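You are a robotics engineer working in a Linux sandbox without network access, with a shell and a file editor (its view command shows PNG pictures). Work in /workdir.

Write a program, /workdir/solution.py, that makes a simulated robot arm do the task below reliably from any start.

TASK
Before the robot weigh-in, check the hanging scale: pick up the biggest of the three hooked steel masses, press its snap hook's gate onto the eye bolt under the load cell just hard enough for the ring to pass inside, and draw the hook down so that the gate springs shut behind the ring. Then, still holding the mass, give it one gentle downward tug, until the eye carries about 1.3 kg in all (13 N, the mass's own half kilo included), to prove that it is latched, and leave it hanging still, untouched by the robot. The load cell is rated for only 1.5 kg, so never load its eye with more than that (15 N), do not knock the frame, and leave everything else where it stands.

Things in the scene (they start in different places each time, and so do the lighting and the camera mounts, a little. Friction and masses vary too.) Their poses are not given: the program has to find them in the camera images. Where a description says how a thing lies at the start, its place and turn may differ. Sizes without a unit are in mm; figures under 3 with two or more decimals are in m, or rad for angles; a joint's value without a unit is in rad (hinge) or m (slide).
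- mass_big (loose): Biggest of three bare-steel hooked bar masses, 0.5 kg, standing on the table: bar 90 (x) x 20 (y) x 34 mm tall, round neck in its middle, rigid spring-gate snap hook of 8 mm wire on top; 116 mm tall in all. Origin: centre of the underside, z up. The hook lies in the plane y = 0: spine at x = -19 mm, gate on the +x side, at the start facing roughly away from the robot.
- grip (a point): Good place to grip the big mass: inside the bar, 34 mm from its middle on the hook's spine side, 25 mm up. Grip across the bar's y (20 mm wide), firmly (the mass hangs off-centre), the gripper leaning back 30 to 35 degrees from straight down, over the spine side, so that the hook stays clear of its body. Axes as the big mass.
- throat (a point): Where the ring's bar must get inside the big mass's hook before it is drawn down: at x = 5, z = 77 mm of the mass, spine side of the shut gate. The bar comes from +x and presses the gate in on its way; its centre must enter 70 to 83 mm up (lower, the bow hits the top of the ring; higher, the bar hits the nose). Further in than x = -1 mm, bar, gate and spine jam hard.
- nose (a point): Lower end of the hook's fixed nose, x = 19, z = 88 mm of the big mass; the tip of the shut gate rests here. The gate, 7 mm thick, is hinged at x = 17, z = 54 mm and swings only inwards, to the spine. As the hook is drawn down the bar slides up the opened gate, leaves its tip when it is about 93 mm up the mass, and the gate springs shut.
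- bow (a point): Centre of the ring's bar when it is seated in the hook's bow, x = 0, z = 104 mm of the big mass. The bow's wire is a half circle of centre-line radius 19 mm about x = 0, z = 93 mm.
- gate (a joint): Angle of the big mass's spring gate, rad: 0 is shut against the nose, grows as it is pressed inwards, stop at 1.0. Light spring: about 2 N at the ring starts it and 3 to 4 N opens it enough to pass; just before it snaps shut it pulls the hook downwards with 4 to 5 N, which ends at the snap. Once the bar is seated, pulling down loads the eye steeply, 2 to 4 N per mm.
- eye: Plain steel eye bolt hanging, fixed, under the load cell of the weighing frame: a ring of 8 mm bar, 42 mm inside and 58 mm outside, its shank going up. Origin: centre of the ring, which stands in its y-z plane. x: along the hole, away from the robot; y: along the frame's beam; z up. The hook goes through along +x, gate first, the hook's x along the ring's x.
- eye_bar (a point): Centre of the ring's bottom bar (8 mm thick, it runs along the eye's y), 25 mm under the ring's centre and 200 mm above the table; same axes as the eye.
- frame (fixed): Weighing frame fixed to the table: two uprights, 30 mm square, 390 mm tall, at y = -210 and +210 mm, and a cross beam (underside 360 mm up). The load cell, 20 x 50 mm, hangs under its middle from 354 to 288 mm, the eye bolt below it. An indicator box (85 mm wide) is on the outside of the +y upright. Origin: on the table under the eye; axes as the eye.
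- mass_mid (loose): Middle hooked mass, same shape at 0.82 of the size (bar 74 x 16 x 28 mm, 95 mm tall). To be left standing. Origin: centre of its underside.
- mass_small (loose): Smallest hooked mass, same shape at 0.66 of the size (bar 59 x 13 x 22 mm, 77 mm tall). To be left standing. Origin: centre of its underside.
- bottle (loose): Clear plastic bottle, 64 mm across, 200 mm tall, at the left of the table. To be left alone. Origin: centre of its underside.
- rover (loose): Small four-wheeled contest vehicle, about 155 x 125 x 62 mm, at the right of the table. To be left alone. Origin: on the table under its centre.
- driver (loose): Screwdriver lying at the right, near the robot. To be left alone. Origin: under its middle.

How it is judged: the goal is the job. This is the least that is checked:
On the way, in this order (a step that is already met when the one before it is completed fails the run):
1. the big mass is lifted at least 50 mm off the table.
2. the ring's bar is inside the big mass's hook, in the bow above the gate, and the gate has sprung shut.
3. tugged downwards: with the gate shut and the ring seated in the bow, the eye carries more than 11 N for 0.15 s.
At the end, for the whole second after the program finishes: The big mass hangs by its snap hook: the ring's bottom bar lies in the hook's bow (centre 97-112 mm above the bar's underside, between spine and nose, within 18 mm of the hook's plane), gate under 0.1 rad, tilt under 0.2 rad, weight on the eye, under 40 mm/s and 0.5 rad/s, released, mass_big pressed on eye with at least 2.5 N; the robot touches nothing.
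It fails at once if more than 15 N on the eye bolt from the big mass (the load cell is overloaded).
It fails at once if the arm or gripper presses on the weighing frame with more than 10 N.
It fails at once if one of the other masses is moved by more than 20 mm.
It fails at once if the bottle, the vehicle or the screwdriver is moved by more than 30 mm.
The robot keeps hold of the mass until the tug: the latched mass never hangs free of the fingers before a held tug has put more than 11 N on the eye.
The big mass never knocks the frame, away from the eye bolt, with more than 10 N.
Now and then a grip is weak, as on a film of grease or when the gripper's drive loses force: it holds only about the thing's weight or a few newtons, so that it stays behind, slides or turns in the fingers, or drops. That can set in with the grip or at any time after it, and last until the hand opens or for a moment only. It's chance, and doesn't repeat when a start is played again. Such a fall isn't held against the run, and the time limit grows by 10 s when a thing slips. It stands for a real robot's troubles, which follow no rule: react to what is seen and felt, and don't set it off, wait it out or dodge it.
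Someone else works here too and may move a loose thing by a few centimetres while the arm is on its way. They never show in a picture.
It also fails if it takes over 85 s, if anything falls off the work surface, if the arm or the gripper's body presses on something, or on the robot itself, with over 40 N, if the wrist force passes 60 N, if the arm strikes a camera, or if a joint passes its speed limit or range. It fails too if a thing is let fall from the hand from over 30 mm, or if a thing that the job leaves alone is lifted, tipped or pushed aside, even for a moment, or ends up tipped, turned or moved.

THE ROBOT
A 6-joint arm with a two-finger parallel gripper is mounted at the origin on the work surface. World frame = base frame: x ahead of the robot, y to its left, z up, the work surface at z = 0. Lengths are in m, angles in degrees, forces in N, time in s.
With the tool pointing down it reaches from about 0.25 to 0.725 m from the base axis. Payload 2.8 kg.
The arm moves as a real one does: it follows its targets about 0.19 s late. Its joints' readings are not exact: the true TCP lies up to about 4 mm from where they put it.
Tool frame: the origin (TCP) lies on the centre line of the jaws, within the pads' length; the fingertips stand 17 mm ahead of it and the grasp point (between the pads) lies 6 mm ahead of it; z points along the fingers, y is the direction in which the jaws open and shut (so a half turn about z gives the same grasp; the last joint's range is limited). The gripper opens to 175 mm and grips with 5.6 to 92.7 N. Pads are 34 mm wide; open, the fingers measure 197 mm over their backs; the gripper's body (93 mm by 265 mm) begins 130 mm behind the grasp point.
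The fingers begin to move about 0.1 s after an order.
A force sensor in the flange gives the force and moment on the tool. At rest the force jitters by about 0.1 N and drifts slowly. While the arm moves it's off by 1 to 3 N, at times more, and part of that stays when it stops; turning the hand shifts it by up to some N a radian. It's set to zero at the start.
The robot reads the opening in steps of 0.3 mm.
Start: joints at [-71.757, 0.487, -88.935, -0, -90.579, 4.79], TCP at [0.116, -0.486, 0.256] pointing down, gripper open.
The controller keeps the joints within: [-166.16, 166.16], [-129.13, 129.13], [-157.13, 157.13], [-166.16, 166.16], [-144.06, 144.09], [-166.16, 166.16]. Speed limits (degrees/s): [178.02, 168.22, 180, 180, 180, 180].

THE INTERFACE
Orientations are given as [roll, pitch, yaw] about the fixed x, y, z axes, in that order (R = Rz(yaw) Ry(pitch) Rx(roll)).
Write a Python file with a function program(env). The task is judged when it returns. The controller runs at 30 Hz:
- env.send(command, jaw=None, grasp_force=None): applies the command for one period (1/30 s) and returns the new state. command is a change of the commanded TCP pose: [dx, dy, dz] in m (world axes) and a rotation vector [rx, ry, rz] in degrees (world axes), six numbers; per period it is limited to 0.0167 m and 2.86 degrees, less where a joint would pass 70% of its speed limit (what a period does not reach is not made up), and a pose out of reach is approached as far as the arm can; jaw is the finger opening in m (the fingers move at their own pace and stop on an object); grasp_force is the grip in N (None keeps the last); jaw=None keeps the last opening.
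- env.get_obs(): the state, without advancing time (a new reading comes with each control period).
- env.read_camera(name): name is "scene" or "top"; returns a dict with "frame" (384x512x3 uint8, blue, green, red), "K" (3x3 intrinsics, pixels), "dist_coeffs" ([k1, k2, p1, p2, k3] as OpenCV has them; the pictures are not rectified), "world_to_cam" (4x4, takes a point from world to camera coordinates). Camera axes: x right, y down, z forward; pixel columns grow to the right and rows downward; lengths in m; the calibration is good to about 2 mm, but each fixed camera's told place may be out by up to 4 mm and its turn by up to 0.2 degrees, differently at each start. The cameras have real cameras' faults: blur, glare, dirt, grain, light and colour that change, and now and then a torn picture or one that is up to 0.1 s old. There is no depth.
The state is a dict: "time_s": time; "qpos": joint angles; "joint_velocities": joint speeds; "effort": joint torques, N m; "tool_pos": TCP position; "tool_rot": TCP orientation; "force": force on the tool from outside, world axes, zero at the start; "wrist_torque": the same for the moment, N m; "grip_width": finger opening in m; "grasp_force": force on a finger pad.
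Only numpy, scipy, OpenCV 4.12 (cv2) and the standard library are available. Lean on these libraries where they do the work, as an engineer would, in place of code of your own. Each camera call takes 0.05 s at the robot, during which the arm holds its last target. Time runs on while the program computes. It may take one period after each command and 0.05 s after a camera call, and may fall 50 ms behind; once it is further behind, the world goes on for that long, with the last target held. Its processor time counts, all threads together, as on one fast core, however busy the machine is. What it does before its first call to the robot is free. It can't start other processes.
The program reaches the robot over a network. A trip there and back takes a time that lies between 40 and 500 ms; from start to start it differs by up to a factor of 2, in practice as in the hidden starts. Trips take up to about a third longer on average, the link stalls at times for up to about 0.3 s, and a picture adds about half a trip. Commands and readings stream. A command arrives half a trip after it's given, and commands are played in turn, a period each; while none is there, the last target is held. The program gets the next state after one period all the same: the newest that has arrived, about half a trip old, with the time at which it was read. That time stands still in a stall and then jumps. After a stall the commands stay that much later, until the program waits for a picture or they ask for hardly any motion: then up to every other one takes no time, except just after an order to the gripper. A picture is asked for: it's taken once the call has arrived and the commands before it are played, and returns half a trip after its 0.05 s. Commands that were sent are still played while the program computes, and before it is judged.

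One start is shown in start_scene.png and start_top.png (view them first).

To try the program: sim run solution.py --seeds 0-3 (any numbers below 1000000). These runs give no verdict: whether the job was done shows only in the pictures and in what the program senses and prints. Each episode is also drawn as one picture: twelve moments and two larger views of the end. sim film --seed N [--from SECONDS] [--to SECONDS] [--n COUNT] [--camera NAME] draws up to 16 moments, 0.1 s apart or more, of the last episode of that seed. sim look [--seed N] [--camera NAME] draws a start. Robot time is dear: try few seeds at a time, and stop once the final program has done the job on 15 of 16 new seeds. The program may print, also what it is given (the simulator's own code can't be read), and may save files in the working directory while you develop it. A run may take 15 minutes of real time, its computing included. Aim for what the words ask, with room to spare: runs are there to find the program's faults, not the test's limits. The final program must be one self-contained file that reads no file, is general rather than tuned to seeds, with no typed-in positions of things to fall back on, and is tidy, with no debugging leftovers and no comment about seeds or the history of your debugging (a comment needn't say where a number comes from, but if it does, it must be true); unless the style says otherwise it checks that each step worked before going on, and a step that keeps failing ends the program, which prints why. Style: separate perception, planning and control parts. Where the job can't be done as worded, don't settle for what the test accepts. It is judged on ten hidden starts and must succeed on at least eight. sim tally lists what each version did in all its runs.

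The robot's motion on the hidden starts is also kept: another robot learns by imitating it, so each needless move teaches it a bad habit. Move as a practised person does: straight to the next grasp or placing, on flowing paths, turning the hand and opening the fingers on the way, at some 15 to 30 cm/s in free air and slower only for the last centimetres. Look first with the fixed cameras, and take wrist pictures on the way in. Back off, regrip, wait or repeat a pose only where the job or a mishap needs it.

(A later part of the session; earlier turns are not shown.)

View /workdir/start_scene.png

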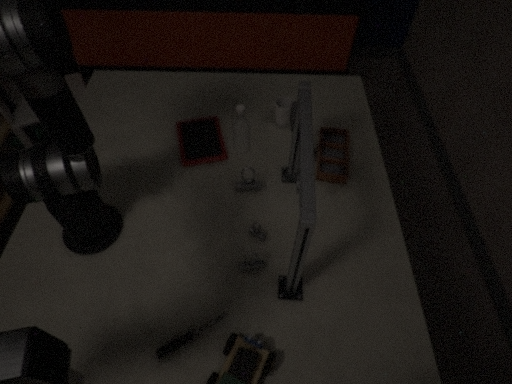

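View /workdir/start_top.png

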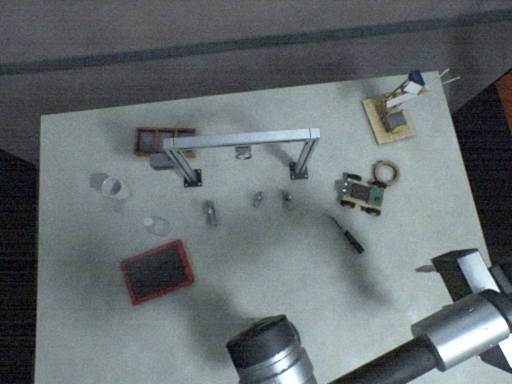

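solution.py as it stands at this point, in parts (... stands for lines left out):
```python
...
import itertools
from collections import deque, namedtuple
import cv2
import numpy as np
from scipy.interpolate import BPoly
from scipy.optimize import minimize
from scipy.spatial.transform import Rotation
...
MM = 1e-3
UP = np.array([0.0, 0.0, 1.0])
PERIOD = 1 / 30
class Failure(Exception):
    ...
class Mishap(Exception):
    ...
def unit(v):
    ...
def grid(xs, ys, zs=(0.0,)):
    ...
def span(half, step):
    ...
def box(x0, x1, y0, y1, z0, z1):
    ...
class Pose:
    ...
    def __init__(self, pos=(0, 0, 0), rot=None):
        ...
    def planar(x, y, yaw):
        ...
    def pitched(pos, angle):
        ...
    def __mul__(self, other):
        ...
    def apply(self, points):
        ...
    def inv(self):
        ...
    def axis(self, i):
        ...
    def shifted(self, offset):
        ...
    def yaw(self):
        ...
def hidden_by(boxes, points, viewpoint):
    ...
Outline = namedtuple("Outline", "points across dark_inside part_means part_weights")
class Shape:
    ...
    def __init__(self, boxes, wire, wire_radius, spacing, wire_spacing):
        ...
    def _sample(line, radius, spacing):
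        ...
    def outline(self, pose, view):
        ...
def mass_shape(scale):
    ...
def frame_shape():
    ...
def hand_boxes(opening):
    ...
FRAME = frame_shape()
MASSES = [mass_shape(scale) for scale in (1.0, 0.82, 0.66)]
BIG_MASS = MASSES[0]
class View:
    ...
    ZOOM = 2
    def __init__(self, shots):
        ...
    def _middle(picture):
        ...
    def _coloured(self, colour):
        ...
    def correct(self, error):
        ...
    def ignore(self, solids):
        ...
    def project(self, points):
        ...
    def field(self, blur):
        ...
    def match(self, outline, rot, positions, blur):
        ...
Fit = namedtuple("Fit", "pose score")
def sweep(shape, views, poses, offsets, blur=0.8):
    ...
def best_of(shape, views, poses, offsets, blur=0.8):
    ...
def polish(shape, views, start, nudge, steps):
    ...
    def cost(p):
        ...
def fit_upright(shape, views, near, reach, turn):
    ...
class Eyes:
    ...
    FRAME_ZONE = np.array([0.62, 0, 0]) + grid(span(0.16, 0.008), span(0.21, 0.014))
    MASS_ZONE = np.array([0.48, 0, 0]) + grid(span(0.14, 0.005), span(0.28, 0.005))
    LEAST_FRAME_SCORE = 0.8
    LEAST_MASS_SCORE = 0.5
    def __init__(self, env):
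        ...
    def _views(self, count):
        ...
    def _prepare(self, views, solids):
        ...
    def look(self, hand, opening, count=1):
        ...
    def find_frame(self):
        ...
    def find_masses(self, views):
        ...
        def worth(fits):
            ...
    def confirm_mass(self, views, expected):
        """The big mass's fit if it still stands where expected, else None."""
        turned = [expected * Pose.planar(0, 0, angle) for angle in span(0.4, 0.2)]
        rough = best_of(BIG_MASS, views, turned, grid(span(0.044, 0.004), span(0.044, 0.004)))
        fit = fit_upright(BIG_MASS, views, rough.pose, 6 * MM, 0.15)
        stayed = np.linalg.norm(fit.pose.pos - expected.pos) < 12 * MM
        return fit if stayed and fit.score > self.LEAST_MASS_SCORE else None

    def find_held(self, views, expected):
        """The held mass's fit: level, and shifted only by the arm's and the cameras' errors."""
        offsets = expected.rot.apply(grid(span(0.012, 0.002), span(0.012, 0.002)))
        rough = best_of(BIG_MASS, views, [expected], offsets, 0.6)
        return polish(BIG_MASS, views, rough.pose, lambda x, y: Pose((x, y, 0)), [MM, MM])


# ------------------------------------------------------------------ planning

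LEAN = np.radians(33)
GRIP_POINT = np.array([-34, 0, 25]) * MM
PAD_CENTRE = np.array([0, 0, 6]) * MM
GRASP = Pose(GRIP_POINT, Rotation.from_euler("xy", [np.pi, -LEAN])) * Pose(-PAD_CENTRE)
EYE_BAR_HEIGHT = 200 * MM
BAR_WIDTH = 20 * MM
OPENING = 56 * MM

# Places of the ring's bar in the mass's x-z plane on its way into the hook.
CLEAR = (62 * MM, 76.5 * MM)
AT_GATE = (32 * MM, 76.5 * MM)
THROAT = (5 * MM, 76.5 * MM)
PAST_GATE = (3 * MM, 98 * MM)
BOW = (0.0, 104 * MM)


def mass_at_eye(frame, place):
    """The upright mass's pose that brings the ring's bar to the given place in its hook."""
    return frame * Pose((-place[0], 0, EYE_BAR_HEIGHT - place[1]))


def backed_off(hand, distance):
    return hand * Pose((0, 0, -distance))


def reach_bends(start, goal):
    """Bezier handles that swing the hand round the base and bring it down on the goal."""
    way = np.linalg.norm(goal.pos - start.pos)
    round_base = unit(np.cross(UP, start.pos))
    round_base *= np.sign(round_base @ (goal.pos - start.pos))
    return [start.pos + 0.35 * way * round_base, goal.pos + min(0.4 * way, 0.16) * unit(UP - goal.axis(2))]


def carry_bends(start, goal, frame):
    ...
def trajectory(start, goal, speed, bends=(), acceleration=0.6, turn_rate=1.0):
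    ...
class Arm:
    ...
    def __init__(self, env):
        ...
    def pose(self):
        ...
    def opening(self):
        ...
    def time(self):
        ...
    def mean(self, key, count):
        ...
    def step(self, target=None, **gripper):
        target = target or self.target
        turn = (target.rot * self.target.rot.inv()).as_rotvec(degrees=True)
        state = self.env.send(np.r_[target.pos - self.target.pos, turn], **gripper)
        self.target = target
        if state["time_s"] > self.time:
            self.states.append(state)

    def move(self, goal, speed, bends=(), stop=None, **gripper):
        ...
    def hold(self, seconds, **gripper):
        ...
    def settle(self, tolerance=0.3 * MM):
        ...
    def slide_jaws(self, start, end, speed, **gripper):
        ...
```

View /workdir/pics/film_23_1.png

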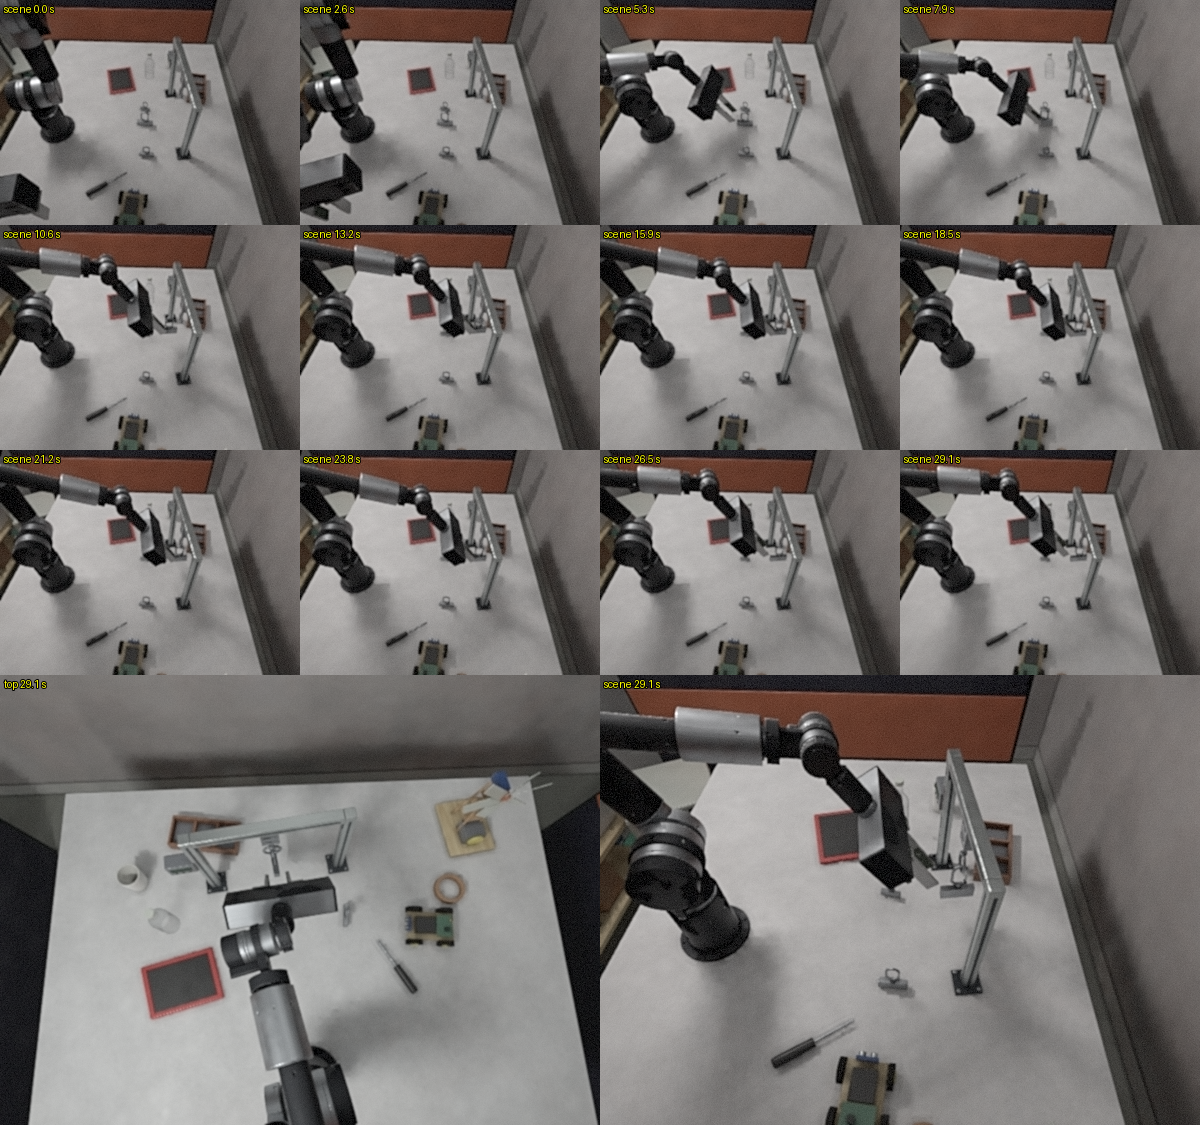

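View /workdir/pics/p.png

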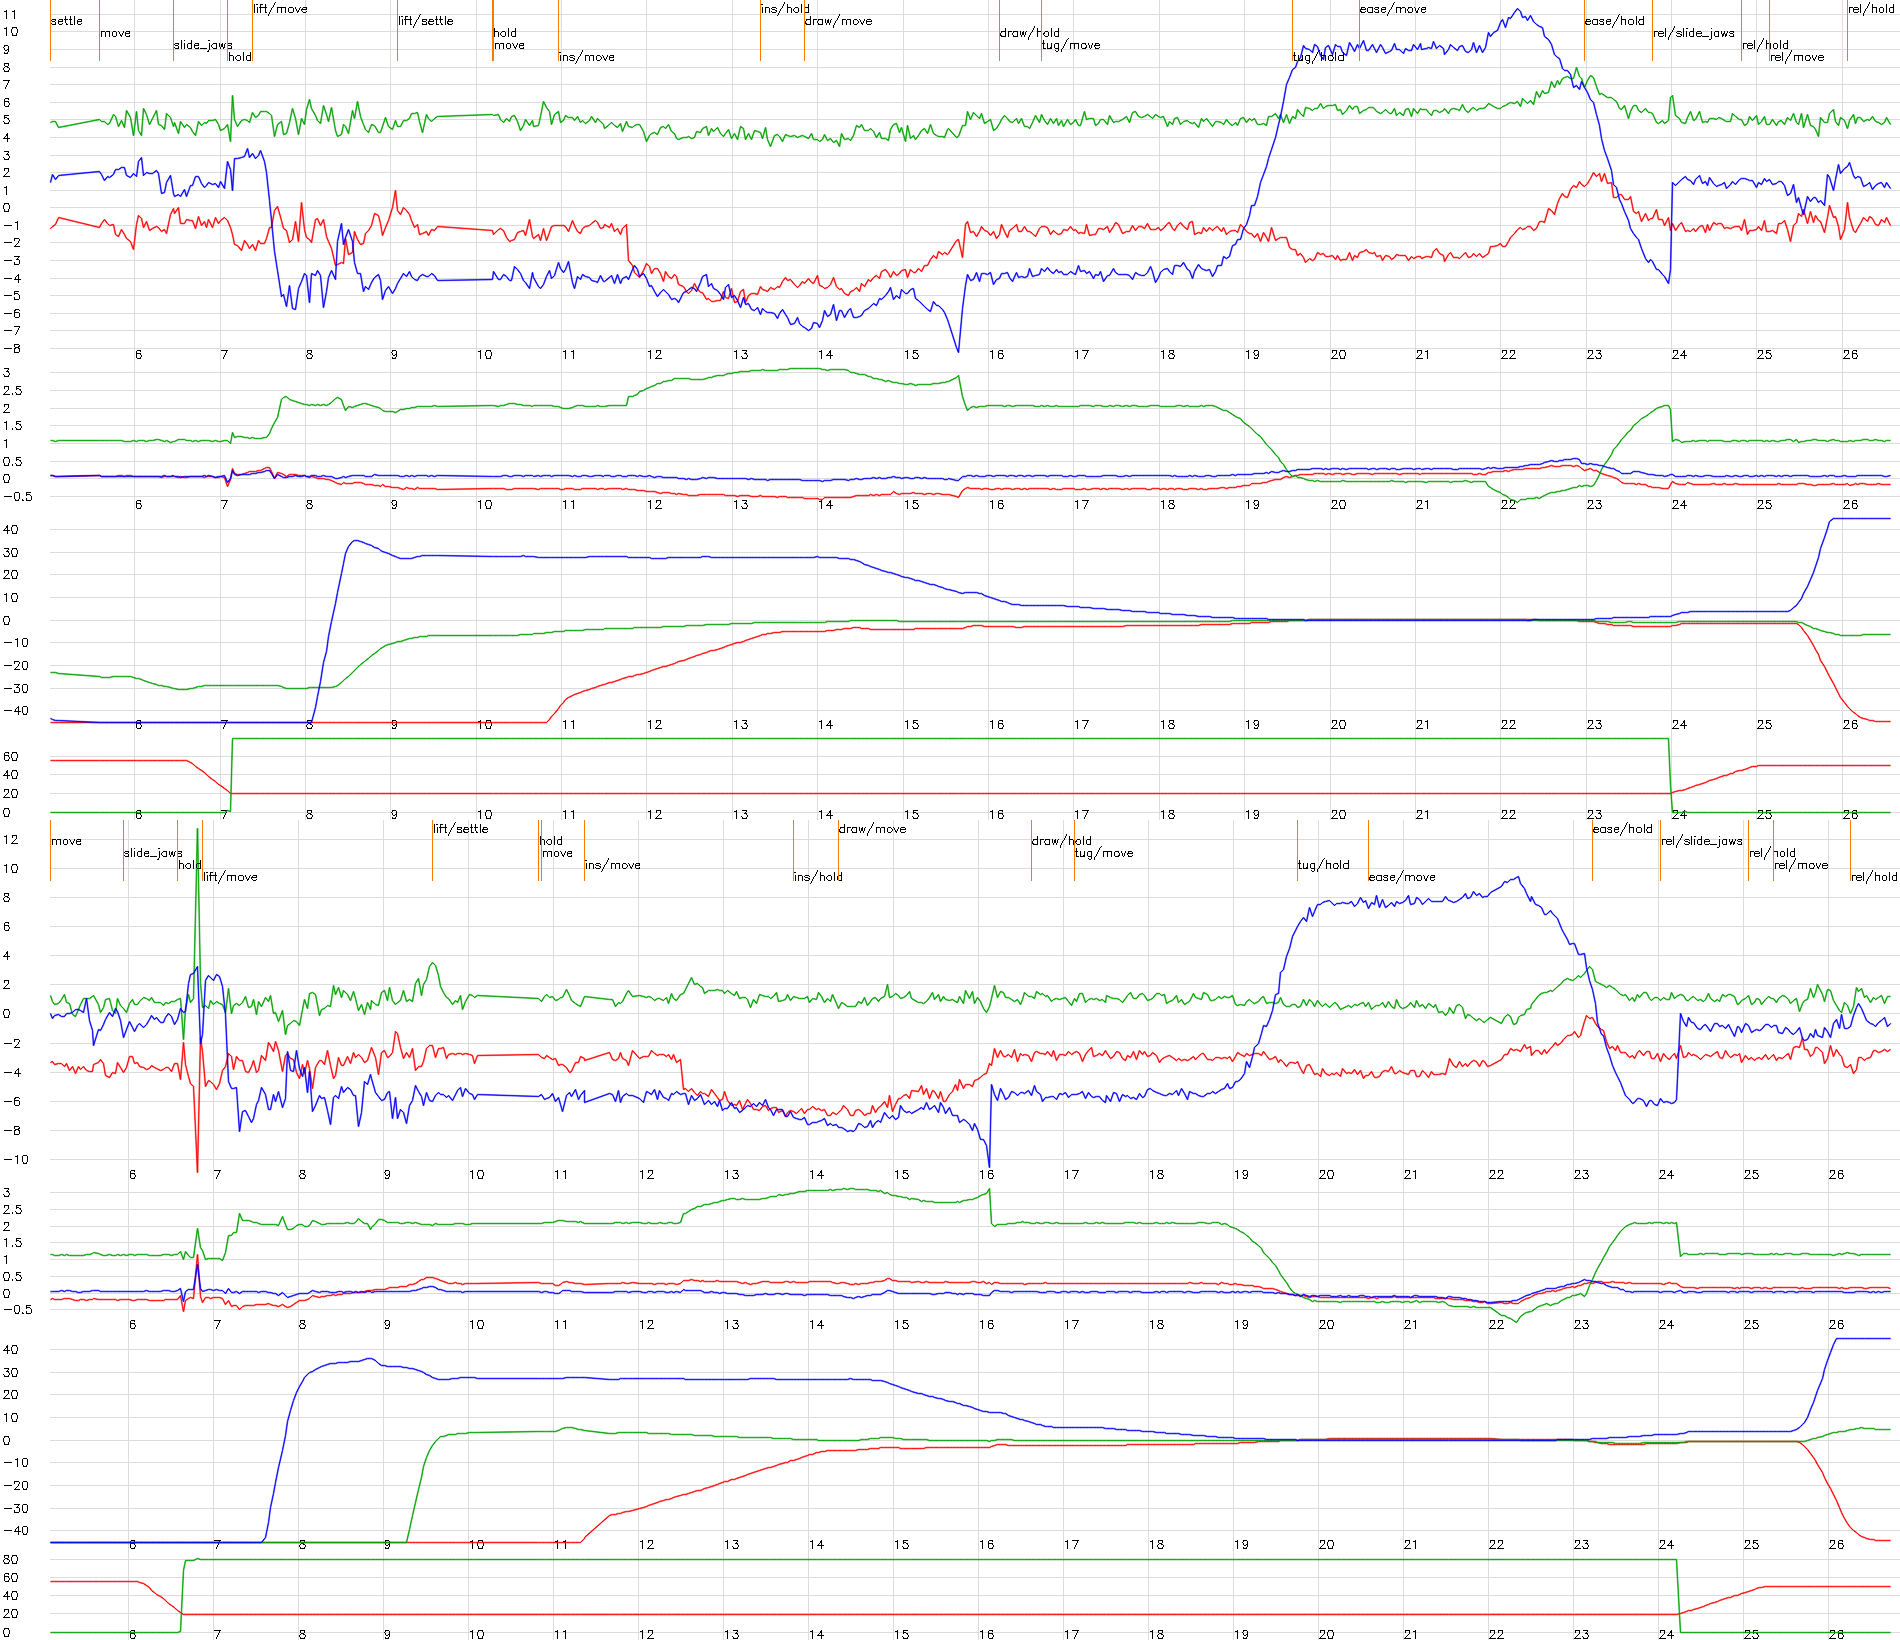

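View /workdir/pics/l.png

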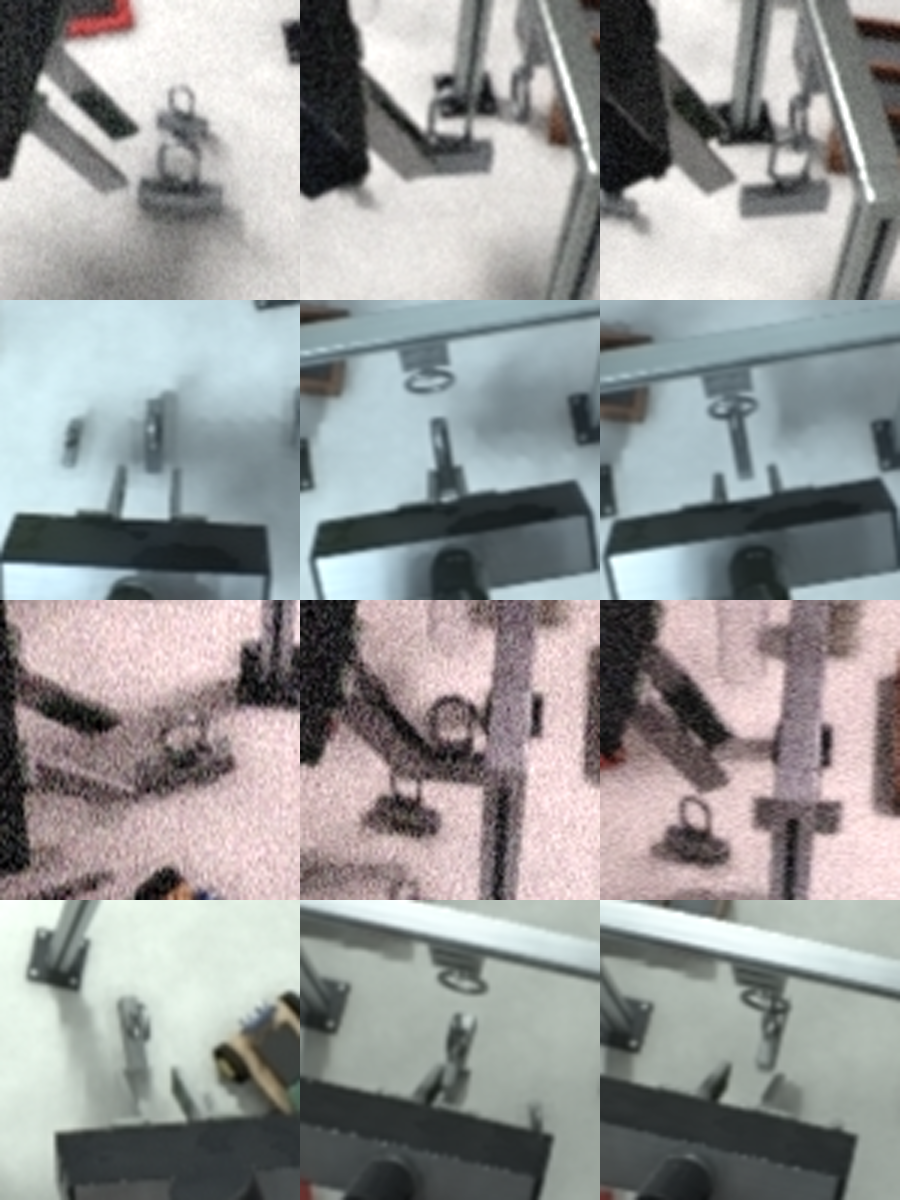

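```bash
cd /workdir; cat > d2.py <<'E'
import pickle,numpy as np,sys
from scipy.optimize import least_squares
np.set_printoptions(suppress=True,precision=2,linewidth=200)
log,_=pickle.load(open('data/run_66614.pkl','rb'))
L=[s for s in log if 18.3<s['time_s']<24.5];r=[s for s in L if s['time_s']>20][0]
for s in L[::3]: print('%.2f'%s['time_s'],(s['cmd']-r['cmd'])*1e3,(s['tool_pos']-r['tool_pos'])*1e3,s['qpos']-r['qpos'],s['force'],s['effort'][[1,2,4]])
print(r['qpos'],r['tool_pos'],r['tool_rot'])
L=[s for s in log if 18<s['time_s']<24.5]
for k in ('66614','59705'):
  log,_=pickle.load(open(f'data/run_{k}.pkl','rb'))
  a=[s for s in log if s['tag']=='lift/settle'][-1]
  for s in log:
    if 11.6<s['time_s']<12.7 and k=='59705' or 11.5<s['time_s']<12 and k=='66614':print(k,s['time_s'],s['tool_pos']*1e3,s['cmd']*1e3,s['force'],s['wrist_torque'])
import glob
for f in glob.glob('data/e2_*'):print(pickle.load(open(f,'rb'))[2]*1e3)
E
python3 d2.py
```

```text
18.32 [-0.66 -0.09  3.53] [-2.49 -0.63  2.18] [-0.   -0.39  0.06  0.1  -0.74 -0.07] [-1.24  4.97 -3.48] [-12.79  24.21   5.54]
18.42 [-0.6  -0.08  3.24] [-2.44 -0.62  1.91] [-0.   -0.36  0.05  0.09 -0.7  -0.07] [-1.49  4.85 -3.61] [-12.81  24.24   5.54]
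18.52 [-0.55 -0.07  2.94] [-2.39 -0.6   1.62] [-0.   -0.33  0.04  0.09 -0.66 -0.06] [-1.13  4.92 -3.48] [-12.81  24.19   5.53]
18.62 [-0.49 -0.07  2.65] [-2.33 -0.58  1.3 ] [-0.   -0.3   0.03  0.08 -0.62 -0.05] [-1.29  4.6  -3.91] [-12.84  24.19   5.53]
18.73 [-0.44 -0.06  2.36] [-2.21 -0.55  1.07] [-0.   -0.27  0.02  0.08 -0.57 -0.05] [-1.32  4.84 -3.26] [-12.62  23.91   5.4 ]
18.82 [-0.38 -0.05  2.06] [-2.02 -0.5   0.99] [-0.   -0.25  0.02  0.07 -0.52 -0.05] [-1.37  4.79 -2.76] [-12.2   23.47   5.3 ]
18.92 [-0.33 -0.04  1.77] [-1.83 -0.46  0.86] [-0.   -0.22  0.02  0.06 -0.47 -0.04] [-1.41  4.67 -1.81] [-11.66  22.91   5.08]
19.02 [-0.27 -0.04  1.47] [-1.63 -0.41  0.75] [-0.   -0.2   0.02  0.05 -0.41 -0.04] [-1.36  4.88 -0.97] [-11.02  22.19   4.82]
19.12 [-0.22 -0.03  1.18] [-1.43 -0.36  0.64] [-0.   -0.17  0.01  0.05 -0.36 -0.03] [-1.7   5.07  0.15] [-10.24  21.34   4.54]
19.22 [-0.16 -0.02  0.88] [-1.23 -0.31  0.53] [-0.   -0.15  0.01  0.04 -0.31 -0.03] [-1.41  4.78  1.88] [-9.36 20.41  4.19]
19.32 [-0.11 -0.01  0.59] [-1.03 -0.26  0.4 ] [-0.   -0.12  0.01  0.03 -0.26 -0.02] [-1.13  5.17  3.32] [-8.32 19.3   3.78]
19.42 [-0.05 -0.01  0.29] [-0.84 -0.22  0.29] [-0.   -0.09  0.01  0.03 -0.2  -0.01] [-1.71  5.29  5.18] [-7.15 18.09  3.36]
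19.52 [0. 0. 0.] [-0.63 -0.17  0.17] [-0.   -0.07  0.    0.02 -0.15 -0.01] [-2.24  4.8   7.39] [-5.84 16.7   2.87]
19.62 [0. 0. 0.] [-0.42 -0.11  0.1 ] [-0.   -0.04  0.    0.01 -0.1  -0.01] [-2.7   5.56  8.29] [-5.36 16.24  2.73]
19.72 [0. 0. 0.] [-0.21 -0.06  0.03] [ 0.   -0.02 -0.    0.   -0.05 -0.01] [-3.1   5.69  9.06] [-5.23 15.92  2.62]
19.82 [0. 0. 0.] [-0.09 -0.03 -0.  ] [ 0.   -0.01  0.    0.   -0.02  0.  ] [-2.95  5.65  9.26] [-5.01 15.75  2.57]
19.93 [0. 0. 0.] [-0.01 -0.    0.  ] [ 0. -0.  0. -0. -0.  0.] [-2.62  5.64  8.41] [-4.94 15.68  2.54]
20.02 [0. 0. 0.] [0. 0. 0.] [0. 0. 0. 0. 0. 0.] [-2.72  5.82  8.74] [-4.87 15.66  2.53]
20.12 [0. 0. 0.] [ 0.  0. -0.] [-0.  0.  0.  0.  0.  0.] [-2.97  5.6   9.2 ] [-4.86 15.69  2.54]
20.23 [0. 0. 0.] [ 0.  0. -0.] [ 0.  0. -0.  0.  0. -0.] [-2.53  5.81  9.39] [-4.87 15.67  2.53]
20.32 [0. 0. 0.] [ 0.    0.   -0.01] [ 0.  0. -0.  0.  0.  0.] [-2.83  5.74  9.27] [-4.88 15.66  2.55]
20.43 [0.  0.  0.1] [ 0.  0. -0.] [-0.  0. -0.  0.  0.  0.] [-2.39  5.58  8.96] [-4.89 15.66  2.55]
20.52 [0.  0.  0.3] [ 0.01  0.   -0.  ] [-0.  0.  0.  0.  0. -0.] [-2.53  5.66  9.07] [-5.16 15.78  2.49]
20.62 [0.   0.   0.49] [ 0.    0.   -0.01] [ 0.  0. -0.  0.  0. -0.] [-2.98  5.42  9.14] [-5.89 16.18  2.36]
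20.73 [0.   0.   0.69] [ 0.  0. -0.] [ 0.  0. -0.  0.  0.  0.] [-2.96  5.34  8.96] [-7.02 16.74  2.13]
20.82 [0.   0.   0.89] [ 0.  0. -0.] [ 0.  0.  0.  0.  0. -0.] [-2.7   5.44  9.02] [-8.01 17.26  1.89]
20.92 [0.   0.   1.09] [ 0.01  0.   -0.  ] [0. 0. 0. 0. 0. 0.] [-2.97  5.65  8.94] [-9.11 17.89  1.65]
21.02 [0.   0.   1.28] [ 0.01  0.   -0.  ] [0. 0. 0. 0. 0. 0.] [-2.74  5.38  8.99] [-10.32  18.57   1.34]
21.12 [0.   0.   1.48] [ 0.  0. -0.] [ 0.  0. -0. -0.  0.  0.] [-2.77  5.57  9.04] [-11.45  19.2    1.1 ]
21.22 [0.   0.   1.68] [ 0.01  0.   -0.  ] [ 0.  0. -0. -0.  0. -0.] [-2.51  5.55  9.44] [-12.46  19.74   0.83]
21.32 [0.   0.   1.88] [ 0.01  0.   -0.  ] [ 0.  0. -0.  0.  0. -0.] [-2.69  5.55  9.05] [-13.68  20.43   0.55]
21.42 [0.   0.   2.07] [ 0.    0.   -0.01] [-0.  0. -0.  0.  0.  0.] [-2.57  5.61  9.29] [-14.7   21.01   0.32]
21.52 [0.   0.   2.27] [ 0.01  0.   -0.  ] [0. 0. 0. 0. 0. 0.] [-2.88  5.51  9.19] [-15.81  21.62   0.07]
21.62 [0.   0.   2.47] [ 0.01  0.   -0.  ] [ 0.  0.  0.  0.  0. -0.] [-2.81  5.44  8.83] [-17.    22.3   -0.24]
21.72 [0.   0.   2.66] [ 0.01  0.   -0.  ] [-0.  0.  0.  0.  0.  0.] [-2.74  5.52  8.81] [-18.02  22.85  -0.47]
21.82 [0.   0.   2.86] [ 0.01  0.   -0.  ] [-0.  0.  0.  0.  0. -0.] [-2.69  5.68  9.14] [-19.22  23.55  -0.76]
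21.92 [0.   0.   3.06] [-0.02 -0.01 -0.01] [ 0.    0.    0.   -0.   -0.01  0.  ] [-2.21  5.77  9.97] [-20.23  24.13  -0.89]
22.02 [0.   0.   3.26] [-0.05 -0.02 -0.02] [ 0.   -0.    0.   -0.   -0.01 -0.  ] [-2.18  5.78 10.73] [-21.41  24.78  -1.09]
22.12 [0.   0.   3.45] [-0.06 -0.03 -0.02] [-0.   -0.    0.   -0.   -0.02 -0.  ] [-1.69  5.99 10.77] [-22.44  25.37  -1.27]
22.23 [0.   0.   3.65] [-0.09 -0.04 -0.01] [ 0.   -0.    0.01 -0.   -0.03 -0.  ] [-1.14  5.74 11.15] [-23.63  25.46  -1.36]
22.32 [0.   0.   3.85] [-0.14 -0.06  0.02] [ 0.   -0.    0.02 -0.   -0.06 -0.  ] [-1.08  5.93 10.66] [-24.64  25.49  -1.32]
22.42 [ 0.   -0.    4.05] [-0.19 -0.09  0.05] [ 0.   -0.    0.03 -0.   -0.08 -0.  ] [-1.2   6.61 10.42] [-25.76  25.59  -1.34]
22.52 [0.   0.   4.24] [-0.27 -0.12  0.09] [ 0.   -0.01  0.04 -0.   -0.12 -0.  ] [-0.83  6.52  9.76] [-25.42  25.92  -1.25]
22.62 [0.   0.   4.44] [-0.4  -0.17  0.16] [ 0.   -0.02  0.04  0.   -0.15 -0.01] [-0.39  6.85  8.74] [-25.71  26.4   -1.18]
22.73 [0.   0.   4.64] [-0.49 -0.2   0.21] [ 0.   -0.03  0.05  0.   -0.18 -0.01] [0.83 7.34 7.9 ] [-26.21  26.64  -1.15]
22.82 [0.   0.   4.84] [-0.57 -0.24  0.25] [ 0.   -0.04  0.06  0.   -0.21 -0.02] [1.04 7.37 7.57] [-26.61  26.9   -1.12]
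22.93 [0.   0.   4.99] [-0.67 -0.28  0.31] [ 0.   -0.04  0.06  0.   -0.25 -0.03] [1.52 7.46 6.75] [-27.04  27.19  -1.06]
23.02 [0. 0. 5.] [-0.79 -0.33  0.34] [ 0.   -0.05  0.07  0.   -0.28 -0.03] [1.38 7.22 6.57] [-27.07  27.4   -0.94]
23.12 [0. 0. 5.] [-1.22 -0.52  0.47] [ 0.   -0.08  0.1   0.   -0.42 -0.04] [1.79 6.91 5.31] [-28.79  28.04  -0.79]
23.22 [0. 0. 5.] [-1.94 -0.8   0.73] [-0.   -0.15  0.12  0.   -0.63 -0.06] [1.96 6.39 3.24] [-28.91  29.6   -0.16]
23.32 [0. 0. 5.] [-2.44 -0.99  0.95] [-0.   -0.2   0.14  0.   -0.77 -0.07] [0.56 6.17 1.31] [-30.11  31.41   0.49]
23.42 [0. 0. 5.] [-2.67 -0.98  1.08] [-0.   -0.23  0.14  0.03 -0.83 -0.08] [0.78 5.57 0.26] [-31.22  32.6    0.92]
23.52 [0. 0. 5.] [-2.84 -0.92  1.17] [-0.   -0.24  0.15  0.07 -0.88 -0.08] [ 0.62  5.45 -1.2 ] [-32.16  33.64   1.31]
23.62 [0. 0. 5.] [-2.93 -0.99  1.26] [-0.01 -0.26  0.17  0.09 -0.92 -0.09] [-0.21  5.54 -1.8 ] [-32.9   34.55   1.63]
23.73 [0. 0. 5.] [-3.   -1.03  1.35] [-0.02 -0.27  0.18  0.11 -0.95 -0.09] [-0.73  5.42 -3.11] [-33.51  35.31   1.97]
23.82 [0. 0. 5.] [-3.05 -1.07  1.43] [-0.02 -0.27  0.19  0.11 -0.97 -0.09] [-0.12  4.87 -3.49] [-33.97  35.88   2.14]
23.92 [0. 0. 5.] [-3.05 -1.09  1.51] [-0.03 -0.28  0.2   0.12 -0.99 -0.09] [-0.99  4.77 -3.92] [-34.23  36.24   2.31]
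24.02 [0. 0. 5.] [-2.74 -1.03  1.99] [-0.03 -0.29  0.22  0.12 -0.98 -0.1 ] [-0.9   6.36  1.46] [-32.69  34.19   2.3 ]
24.12 [0. 0. 5.] [-1.96 -0.86  3.34] [-0.03 -0.33  0.3   0.12 -0.98 -0.1 ] [-0.85  4.88  1.59] [-29.5   31.29   2.32]
24.22 [0. 0. 5.] [-1.85 -0.83  3.57] [-0.03 -0.34  0.31  0.12 -0.98 -0.1 ] [-1.32  5.45  1.58] [-30.27  31.93   2.32]
24.32 [0. 0. 5.] [-1.85 -0.83  3.57] [-0.03 -0.34  0.31  0.12 -0.98 -0.1 ] [-1.07  5.5   1.84] [-30.3   31.93   2.33]
24.43 [0. 0. 5.] [-1.85 -0.84  3.57] [-0.03 -0.34  0.31  0.12 -0.98 -0.1 ] [-0.94  4.83  1.26] [-30.31  31.95   2.3 ]
[  13.28   -8.24 -120.66   -5.54  -34.39    9.33] [0.62 0.08 0.13] [-179.99  -33.45    7.58]
66614 11.5083 [592.45  77.99 155.1 ] [595.39  78.67 154.32] [-0.94  4.53 -4.18] [-0.29  2.06  0.08]
66614 11.5583 [593.04  78.06 155.04] [595.78  78.72 154.32] [-1.1   4.76 -3.95] [-0.27  2.06  0.08]
66614 11.5833 [593.33  78.09 155.02] [596.17  78.77 154.32] [-0.89  4.87 -3.87] [-0.28  2.07  0.07]
66614 11.625 [593.83  78.15 155.  ] [596.57  78.82 154.32] [-1.32  4.7  -4.29] [-0.28  2.07  0.07]
66614 11.6583 [594.22  78.2  154.98] [596.96  78.87 154.32] [-1.18  4.54 -3.78] [-0.27  2.06  0.09]
66614 11.6917 [594.62  78.25 154.97] [597.35  78.93 154.32] [-1.52  4.81 -4.29] [-0.27  2.07  0.08]
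66614 11.7167 [594.92  78.29 154.96] [597.75  78.98 154.32] [-1.17  4.31 -4.01] [-0.29  2.06  0.08]
66614 11.7583 [595.41  78.35 154.95] [598.14  79.03 154.32] [-0.93  4.91 -3.92] [-0.28  2.06  0.07]
66614 11.7833 [595.64  78.38 154.9 ] [598.53  79.08 154.32] [-2.98  4.6  -4.08] [-0.3   2.33  0.09]
66614 11.825 [596.    78.42 154.78] [598.93  79.13 154.32] [-3.31  4.56 -3.51] [-0.3   2.32  0.1 ]
66614 11.8583 [596.3   78.44 154.69] [599.32  79.19 154.32] [-3.68  4.67 -3.28] [-0.31  2.35  0.08]
66614 11.8833 [596.53  78.46 154.64] [599.72  79.24 154.32] [-3.87  4.75 -3.53] [-0.33  2.38  0.08]
66614 11.9167 [596.9   78.5  154.59] [600.11  79.29 154.32] [-3.95  4.73 -3.89] [-0.33  2.48  0.09]
66614 11.9583 [597.37  78.56 154.55] [600.5   79.34 154.32] [-3.54  4.35 -3.76] [-0.34  2.5   0.07]
66614 11.9917 [597.75  78.6  154.51] [600.9   79.39 154.32] [-3.16  3.8  -4.  ] [-0.35  2.56  0.07]
59705 11.6583 [525.84 129.58 154.67] [529.93 129.94 154.37] [-2.63  1.   -5.44] [0.29 2.08 0.02]
59705 11.6917 [526.08 129.58 154.67] [530.32 129.89 154.37] [-3.11  1.01 -5.57] [0.28 2.08 0.03]
59705 11.725 [526.28 129.62 154.73] [530.72 129.84 154.37] [-3.2  0.5 -6. ] [0.28 2.1  0.04]
59705 11.7583 [526.48 129.7  154.84] [531.11 129.79 154.37] [-3.08  0.77 -5.27] [0.3  2.11 0.04]
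59705 11.7917 [526.75 129.8  154.97] [531.5  129.75 154.37] [-2.67  0.73 -6.11] [0.3  2.11 0.05]
59705 11.8083 [526.9  129.84 155.04] [531.9  129.7  154.37] [-3.08  0.87 -5.69] [0.31 2.09 0.05]
59705 11.8583 [527.37 129.95 155.2 ] [532.29 129.65 154.37] [-3.18  1.4  -5.46] [0.3  2.1  0.05]
59705 11.8833 [527.61 129.97 155.24] [532.69 129.6  154.37] [-3.52  1.62 -5.6 ] [0.3  2.09 0.03]
59705 11.925 [528.02 129.97 155.26] [533.08 129.55 154.37] [-2.53  1.18 -5.58] [0.31 2.11 0.04]
59705 11.925 [528.02 129.97 155.26] [533.47 129.5  154.37] [-2.53  1.18 -5.58] [0.31 2.11 0.04]
59705 11.925 [528.02 129.97 155.26] [533.87 129.45 154.37] [-2.53  1.18 -5.58] [0.31 2.11 0.04]
59705 12.0167 [528.97 129.85 155.17] [534.26 129.4  154.37] [-3.03  1.24 -5.8 ] [0.3  2.1  0.05]
59705 12.0583 [529.43 129.77 155.12] [534.66 129.35 154.37] [-2.9   1.24 -6.11] [0.29 2.09 0.04]
59705 12.0917 [529.8  129.7  155.08] [535.05 129.3  154.37] [-2.93  1.1  -5.34] [0.29 2.09 0.03]
59705 12.1167 [530.09 129.65 155.06] [535.44 129.25 154.37] [-2.9   1.21 -5.42] [0.29 2.1  0.05]
59705 12.1583 [530.57 129.57 155.02] [535.84 129.2  154.37] [-2.54  1.12 -5.53] [0.29 2.09 0.04]
59705 12.1917 [530.96 129.51 155.01] [536.23 129.15 154.37] [-2.69  0.92 -5.22] [0.27 2.09 0.02]
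59705 12.225 [531.35 129.45 155.  ] [536.62 129.1  154.37] [-2.88  1.08 -5.91] [0.3  2.09 0.05]
59705 12.25 [531.65 129.41 154.99] [537.02 129.05 154.37] [-2.78  1.03 -5.26] [0.3  2.1  0.05]
59705 12.2917 [532.14 129.34 154.98] [537.41 129.   154.37] [-2.79  0.93 -5.76] [0.29 2.09 0.05]
59705 12.325 [532.53 129.29 154.98] [537.81 128.95 154.37] [-2.89  1.17 -5.82] [0.27 2.09 0.03]
59705 12.3583 [532.93 129.24 154.98] [538.2  128.9  154.37] [-2.76  0.71 -5.94] [0.28 2.1  0.04]
59705 12.3833 [533.22 129.2  154.98] [538.59 128.85 154.37] [-3.16  1.39 -5.49] [0.29 2.1  0.04]
59705 12.4167 [533.62 129.15 154.98] [538.99 128.8  154.37] [-2.78  1.1  -5.52] [0.28 2.09 0.03]
59705 12.45 [534.01 129.1  154.98] [539.38 128.75 154.37] [-3.35  0.96 -5.33] [0.27 2.09 0.05]
59705 12.4917 [534.5  129.04 154.98] [539.78 128.7  154.37] [-3.13  1.35 -5.56] [0.29 2.1  0.03]
59705 12.525 [534.81 128.98 154.91] [540.17 128.65 154.37] [-5.19  1.41 -5.49] [0.37 2.38 0.1 ]
59705 12.5583 [535.11 128.92 154.83] [540.56 128.6  154.37] [-5.11  1.71 -5.44] [0.37 2.38 0.09]
59705 12.5917 [535.46 128.87 154.78] [540.96 128.55 154.37] [-5.33  2.09 -6.25] [0.37 2.45 0.09]
59705 12.625 [535.81 128.82 154.73] [541.35 128.5  154.37] [-5.13  2.51 -5.6 ] [0.4  2.5  0.09]
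59705 12.6583 [536.18 128.76 154.69] [541.75 128.45 154.37] [-5.38  2.06 -5.93] [0.39 2.53 0.09]
59705 12.6917 [536.55 128.69 154.65] [542.14 128.41 154.37] [-5.64  2.12 -5.82] [0.39 2.59 0.07]
[620.61  82.   230.82]
[559.51 126.22 230.87]
```

```bash
cd /workdir; python3 - <<'E'
s=open('solution.py').read()
s=s.replace('''    def find_held(self, views, expected):
        """The held mass's fit: level, and shifted only by the arm's and the cameras' errors."""
        offsets = expected.rot.apply(grid(span(0.012, 0.002), span(0.012, 0.002)))
        rough = best_of(BIG_MASS, views, [expected], offsets, 0.6)
        return polish(BIG_MASS, views, rough.pose, lambda x, y: Pose((x, y, 0)), [MM, MM])
''','''    def find_aloft(self, views, expected):
        """Fit of the held or hanging mass, shifted only by the arm's and the cameras' errors."""
        offsets = expected.rot.apply(grid(span(0.012, 0.002), span(0.010, 0.002)))
        rough = best_of(BIG_MASS, views, [expected], offsets, 0.6)
        return polish(BIG_MASS, views, rough.pose, lambda x, y: Pose((x, y, 0)), [MM, MM])

    def find_slipped(self, views, expected, pivot):
        """Fit of the held mass if it has turned about the pads and slid between them."""
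        turned = [expected * Pose.pitched(pivot, angle) * Pose(-pivot) for angle in np.radians(np.arange(-12, 109, 6))]
        offsets = expected.rot.apply(grid(span(0.012, 0.003), span(0.006, 0.003), np.arange(-5, 2) * 0.003))
        rough = best_of(BIG_MASS, views, turned, offsets)
        return polish(BIG_MASS, views, rough.pose, lambda x, y, z, angle: Pose.pitched((x, y, z), angle),
                      [MM, MM, MM, 0.03])
''')
s=s.replace('''CLEAR = (62 * MM, 76.5 * MM)
AT_GATE = (32 * MM, 76.5 * MM)
THROAT = (5 * MM, 76.5 * MM)
PAST_GATE = (3 * MM, 98 * MM)
BOW = (0.0, 104 * MM)
''','''CLEAR = np.array([62, 76.5]) * MM
NEAR_GATE = np.array([33, 76.5]) * MM
ON_GATE = np.array([25, 76.5]) * MM
THROAT = np.array([4, 76.5]) * MM
PAST_GATE = np.array([1, 98]) * MM
BOW = np.array([0, 104]) * MM
''')
s=s.replace('''def reach_bends(''','''def eased(hand, frame, rise):
    """The hand lifted at the ring by pitching up about a point well behind it.

    Lifting it straight would turn the wrist joint downwards, and as that joint breaks free
    before the big ones do, the load would first grow.
    """
    lever = 0.35
    hinge = frame * Pose((-lever, 0, EYE_BAR_HEIGHT))
    return hinge * Pose.pitched((0, 0, 0), -rise / lever) * hinge.inv() * hand


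def reach_bends(''')
s=s.replace('''        if state["time_s"] > self.time:
            self.states.append(state)
''','''        fresh = state["time_s"] > self.time
        if fresh:
            self.states.append(state)
        return fresh

    def step_and_read(self, target):
        """One step, then no more motion until a new reading is in, so a stalled link does no harm."""
        while not self.step(target):
            pass
''')
s+='''

class Job:
    """The steps of the task, each checked, and what to do when one goes wrong."""

    ATTEMPTS = 4
    GRIP_FORCE = 85
    WEIGHT = 0.5 * 9.81
    TUG = 13.0
    PRESS_LIMIT = 7.5
    STIFFNESS = 6 / MM  # upper bound, so that the load is never underestimated

    def __init__(self, env):
        self.arm = Arm(env)
        self.eyes = Eyes(env)
        self.mass = None  # where the mass stands on the table
        self.in_hand = None  # the mass's pose in the tool frame
        self.unloaded = None  # the force reading when the eye carries nothing

    def look(self, count=1):
        return self.eyes.look(self.arm.pose, self.arm.opening, count)

    def hand_at(self, place):
        return mass_at_eye(self.eyes.frame, place) * self.in_hand.inv()

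    def place_in_hook(self):
        """Where the ring's bar is in the held mass's x-z plane."""
        bar = self.eyes.frame.apply(UP * EYE_BAR_HEIGHT)
        return (self.arm.pose * self.in_hand).inv().apply(bar)[[0, 2]]

    def eye_force(self, count=3):
        """The eye's force on the mass, in the frame's axes."""
        return self.eyes.frame.rot.inv().apply(self.arm.mean("force", count) - self.unloaded)

    def lost(self):
        return abs(self.arm.opening - BAR_WIDTH) > 2.5 * MM

    def check_contact(self):
        if self.lost():
            raise Mishap("the mass left the fingers")
        if np.linalg.norm(self.eye_force(2)) > self.PRESS_LIMIT:
            raise Mishap("the hook is blocked")

    def grasp(self, hand):
        """Slide the open fingers over the bar and close them gently."""
        arm = self.arm
        before = arm.mean("force", 4)
        if not arm.move(hand, 0.1, stop=lambda: np.linalg.norm(arm.mean("force", 2) - before) > 6):
            raise Mishap("the fingers bumped into something")
        arm.slide_jaws(OPENING, BAR_WIDTH / 2, 0.07, grasp_force=self.GRIP_FORCE)
        arm.hold(0.3, jaw=0.0)
        if self.lost():
            raise Mishap("the fingers did not close on the bar")

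    def pick_up(self):
        arm = self.arm
        for _ in range(self.ATTEMPTS):
            over = backed_off(self.mass * GRASP, 55 * MM)
            arm.move(over, 0.3, reach_bends(arm.target, over), jaw=OPENING)
            arm.settle(1.5 * MM)
            views = self.look()
            fit = self.eyes.confirm_mass(views, self.mass)
            if fit:
                break
            self.mass = self.eyes.find_masses(views)[0].pose
        else:
            raise Mishap("the mass is not where it seemed to be")
        self.mass = fit.pose
        self.grasp(self.mass * GRASP)
        self.in_hand = arm.pose.inv() * self.mass
        self.in_hand.pos[1] = 0

    def carry(self):
        arm = self.arm
        goal = self.hand_at(CLEAR)
        arm.move(goal, 0.22, carry_bends(arm.target, goal, self.eyes.frame), stop=self.lost)
        arm.settle(0.5 * MM)

    def aim(self):
        """Measure how the mass sits in the hand, in front of the eye."""
        if self.lost():
            raise Mishap("the mass left the fingers")
        hand = self.arm.pose
        views = self.look()
        fit = self.eyes.find_aloft(views, hand * self.in_hand)
        slipped = self.eyes.find_slipped(views, hand * self.in_hand, GRIP_POINT)
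        d=(hand * self.in_hand).inv();print('aim',(d*fit.pose).pos*1e3,fit.score,(d*slipped.pose).pos*1e3,(d*slipped.pose).rot.as_rotvec(degrees=True)[1],slipped.score) #DBG
        self.in_hand = hand.inv() * fit.pose

    def press_gate(self):
        """Push the gate open on the ring, as far past the first touch as the throat lies."""
        arm = self.arm
        arm.move(self.hand_at(NEAR_GATE), 0.06)
        self.unloaded = np.median([state["force"] for state in list(arm.states)[-24:]], axis=0)
        place, touch = NEAR_GATE.copy(), None
        while place[0] > THROAT[0] + (-4 * MM if touch is None else touch - ON_GATE[0]):
            place[0] -= 0.013 * PERIOD
            arm.step_and_read(self.hand_at(place))
            self.check_contact()
            if self.eye_force()[0] > -1.4:
                touch = None
            elif touch is None:
                touch = self.place_in_hook()[0] + MM
        print('touch',touch) #DBG
        if touch is None or abs(touch - ON_GATE[0]) > 8 * MM:
            raise Mishap("the gate was not felt where it should be")
        self.in_hand = self.in_hand * Pose((touch - ON_GATE[0], 0, 0))

    def draw_down(self):
        """Lower the hook until the gate's push is gone: it has sprung shut."""
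        arm = self.arm
        for target in trajectory(arm.target, self.hand_at(PAST_GATE), 0.014):
            arm.step_and_read(target)
            self.check_contact()
        place = PAST_GATE.copy()
        while np.linalg.norm(self.eye_force()) > 1.2:
            place[1] += 0.004 * PERIOD
            arm.step_and_read(self.hand_at(place))
            self.check_contact()
            if place[1] > BOW[1] + 4 * MM:
                raise Mishap("the gate did not spring shut")
        print('snap',self.place_in_hook()) #DBG

    def tug(self):
        """Pull down until the eye carries the proof load, allowing for steps not yet felt."""
        arm = self.arm
        unfelt = deque(maxlen=11)
        travel, proved, deadline = 0.0, 0, arm.time + 10
        while proved < 9:
            load = np.linalg.norm(self.eye_force())
            room = (self.TUG - load) / self.STIFFNESS - sum(unfelt)
            step = np.clip(0.3 * room, 0, 0.005 * PERIOD)
            arm.step_and_read(arm.target.shifted(-UP * step))
            unfelt.append(step)
            travel += step
            proved = proved + 1 if load > self.TUG - 0.9 else 0
            if self.lost() or travel > 22 * MM or arm.time > deadline:
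                raise Mishap("the mass slid in the fingers during the tug")
        print(f"latch proved with {np.linalg.norm(self.eye_force(6)):.1f} N on the eye")
        print(self.eye_force(6),self.place_in_hook()) #DBG

    def let_go(self):
        """Ease off until the eye carries about the mass's weight, open and draw back."""
        arm = self.arm
        start = arm.target
        for rise in np.arange(0, 6 * MM, 0.004 * PERIOD):
            arm.step_and_read(eased(start, self.eyes.frame, rise))
            if self.eye_force(2)[2] < self.WEIGHT + 3.5:
                break
        arm.slide_jaws(BAR_WIDTH - 2 * MM, OPENING, 0.08)
        arm.move(backed_off(arm.target, 70 * MM), 0.15)
        arm.settle(MM)

    def run(self):
        self.mass = self.eyes.find_masses(self.eyes.find_frame())[0].pose
        self.pick_up()
        self.carry()
        self.aim()
        self.press_gate()
        self.draw_down()
        self.tug()
        self.let_go()
        for i in range(4): #DBG
            f=self.eyes.find_aloft(self.look(),mass_at_eye(self.eyes.frame,BOW));print((self.eyes.frame.inv()*f.pose).pos*1e3,f.score) #DBG


def program(env):
    try:
        Job(env).run()
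    except (Failure, Mishap) as reason:
        print(f"stopped: {reason}")
'''
open('solution.py','w').write(s)
E
sed -i '2i np.set_printoptions(suppress=True,precision=4)' wrap.py
cat solution.py wrap.py > dev.py; sim run dev.py --seeds 0,2,3,4
```

```text
seed 0: ran (24.77 s, 1.46 s of it while the program computed)
  peaks (forces smoothed over 0.04 s; joint_speed as a share of its limit): {'wrist_N': 10.33, 'joint_speed': 0.35}
  printed:
    aim [-1.0491 -0.6255 -0.    ] 0.7245348691940308 [ 1.2489  0.0066 -3.315 ] -0.8092852926341908 0.7376307249069214
    touch 0.02776518003928785
    snap [0.0007 0.0932]
    latch proved with 12.2 N on the eye
    [-0.6404  0.3913 12.2067] [-0.0003  0.1039]
    [ 0.4375 -1.125  96.    ] 0.6176403760910034
    [ 0.3437 -0.9531 96.    ] 0.6111973524093628
    [ 0.418  -0.9922 96.    ] 0.6137628555297852
    [ 0. -1. 96.] 0.6072221994400024
    LOG 46082
seed 2: ran (27.4 s, 2.43 s of it while the program computed)
  peaks (forces smoothed over 0.04 s; joint_speed as a share of its limit): {'wrist_N': 10.76, 'joint_speed': 0.39}; upsets: ['mass_big was moved 19 mm at 5.2 s']
  printed:
    aim [ 1.1211 -4.8613  0.    ] 0.6819968223571777 [ 0.1857 -5.5607  3.6012] 0.47436022581559995 0.7204762697219849
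    touch 0.02559188061323525
    snap [0.0009 0.0939]
    latch proved with 12.5 N on the eye
    [-1.6557 -2.3866 12.1702] [-0.0003  0.103 ]
    [ 1.75 -0.5  96.  ] 0.4496561288833618
    [-1.5313  0.4375 96.    ] 0.5136394500732422
    [-1.9341 -1.0002 96.    ] 0.5047487020492554
    [ 1.5625  0.125  96.    ] 0.4678494334220886
    LOG 37923
seed 3: ran (18.19 s, 2.15 s of it while the program computed)
  peaks (forces smoothed over 0.04 s; joint_speed as a share of its limit): {'wrist_N': 14.14, 'joint_speed': 0.28}; upsets: ['mass_big was moved 25 mm at 3.3 s']
  printed:
    aim [-0.5801 -1.7539  0.    ] 0.5058977603912354 [ 0.2126  1.5783 -7.5979] 0.4198034544534906 0.5776937007904053
    stopped: the hook is blocked
    LOG 68717
seed 4: ran (23.52 s, 1.44 s of it while the program computed)
  peaks (forces smoothed over 0.04 s; joint_speed as a share of its limit): {'wrist_N': 9.39, 'joint_speed': 0.38}
  printed:
    aim [ 0.8281 -1.5938  0.    ] 0.7041757106781006 [-0.269  -1.1437 -1.685 ] 0.45749159372413645 0.7133532762527466
    touch 0.024816124988481403
    snap [0.0009 0.0939]
    latch proved with 12.4 N on the eye
    [ 0.0617 -0.7576 12.3903] [-0.0001  0.1037]
    [-1. -3. 96.] 0.5159490704536438
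    [-1.6797 -2.8086 96.    ] 0.5544068813323975
    [-0.8224 -2.26   96.    ] 0.5128636956214905
    [-1.6719 -2.8828 96.    ] 0.5352178812026978
    LOG 34261
seed 0 drawn, picture: /workdir/pics/film_27_0.png
seed 2 drawn, picture: /workdir/pics/film_27_2.png
seed 3 drawn, picture: /workdir/pics/film_27_3.png
seed 4 drawn, picture: /workdir/pics/film_27_4.png
4 run
```

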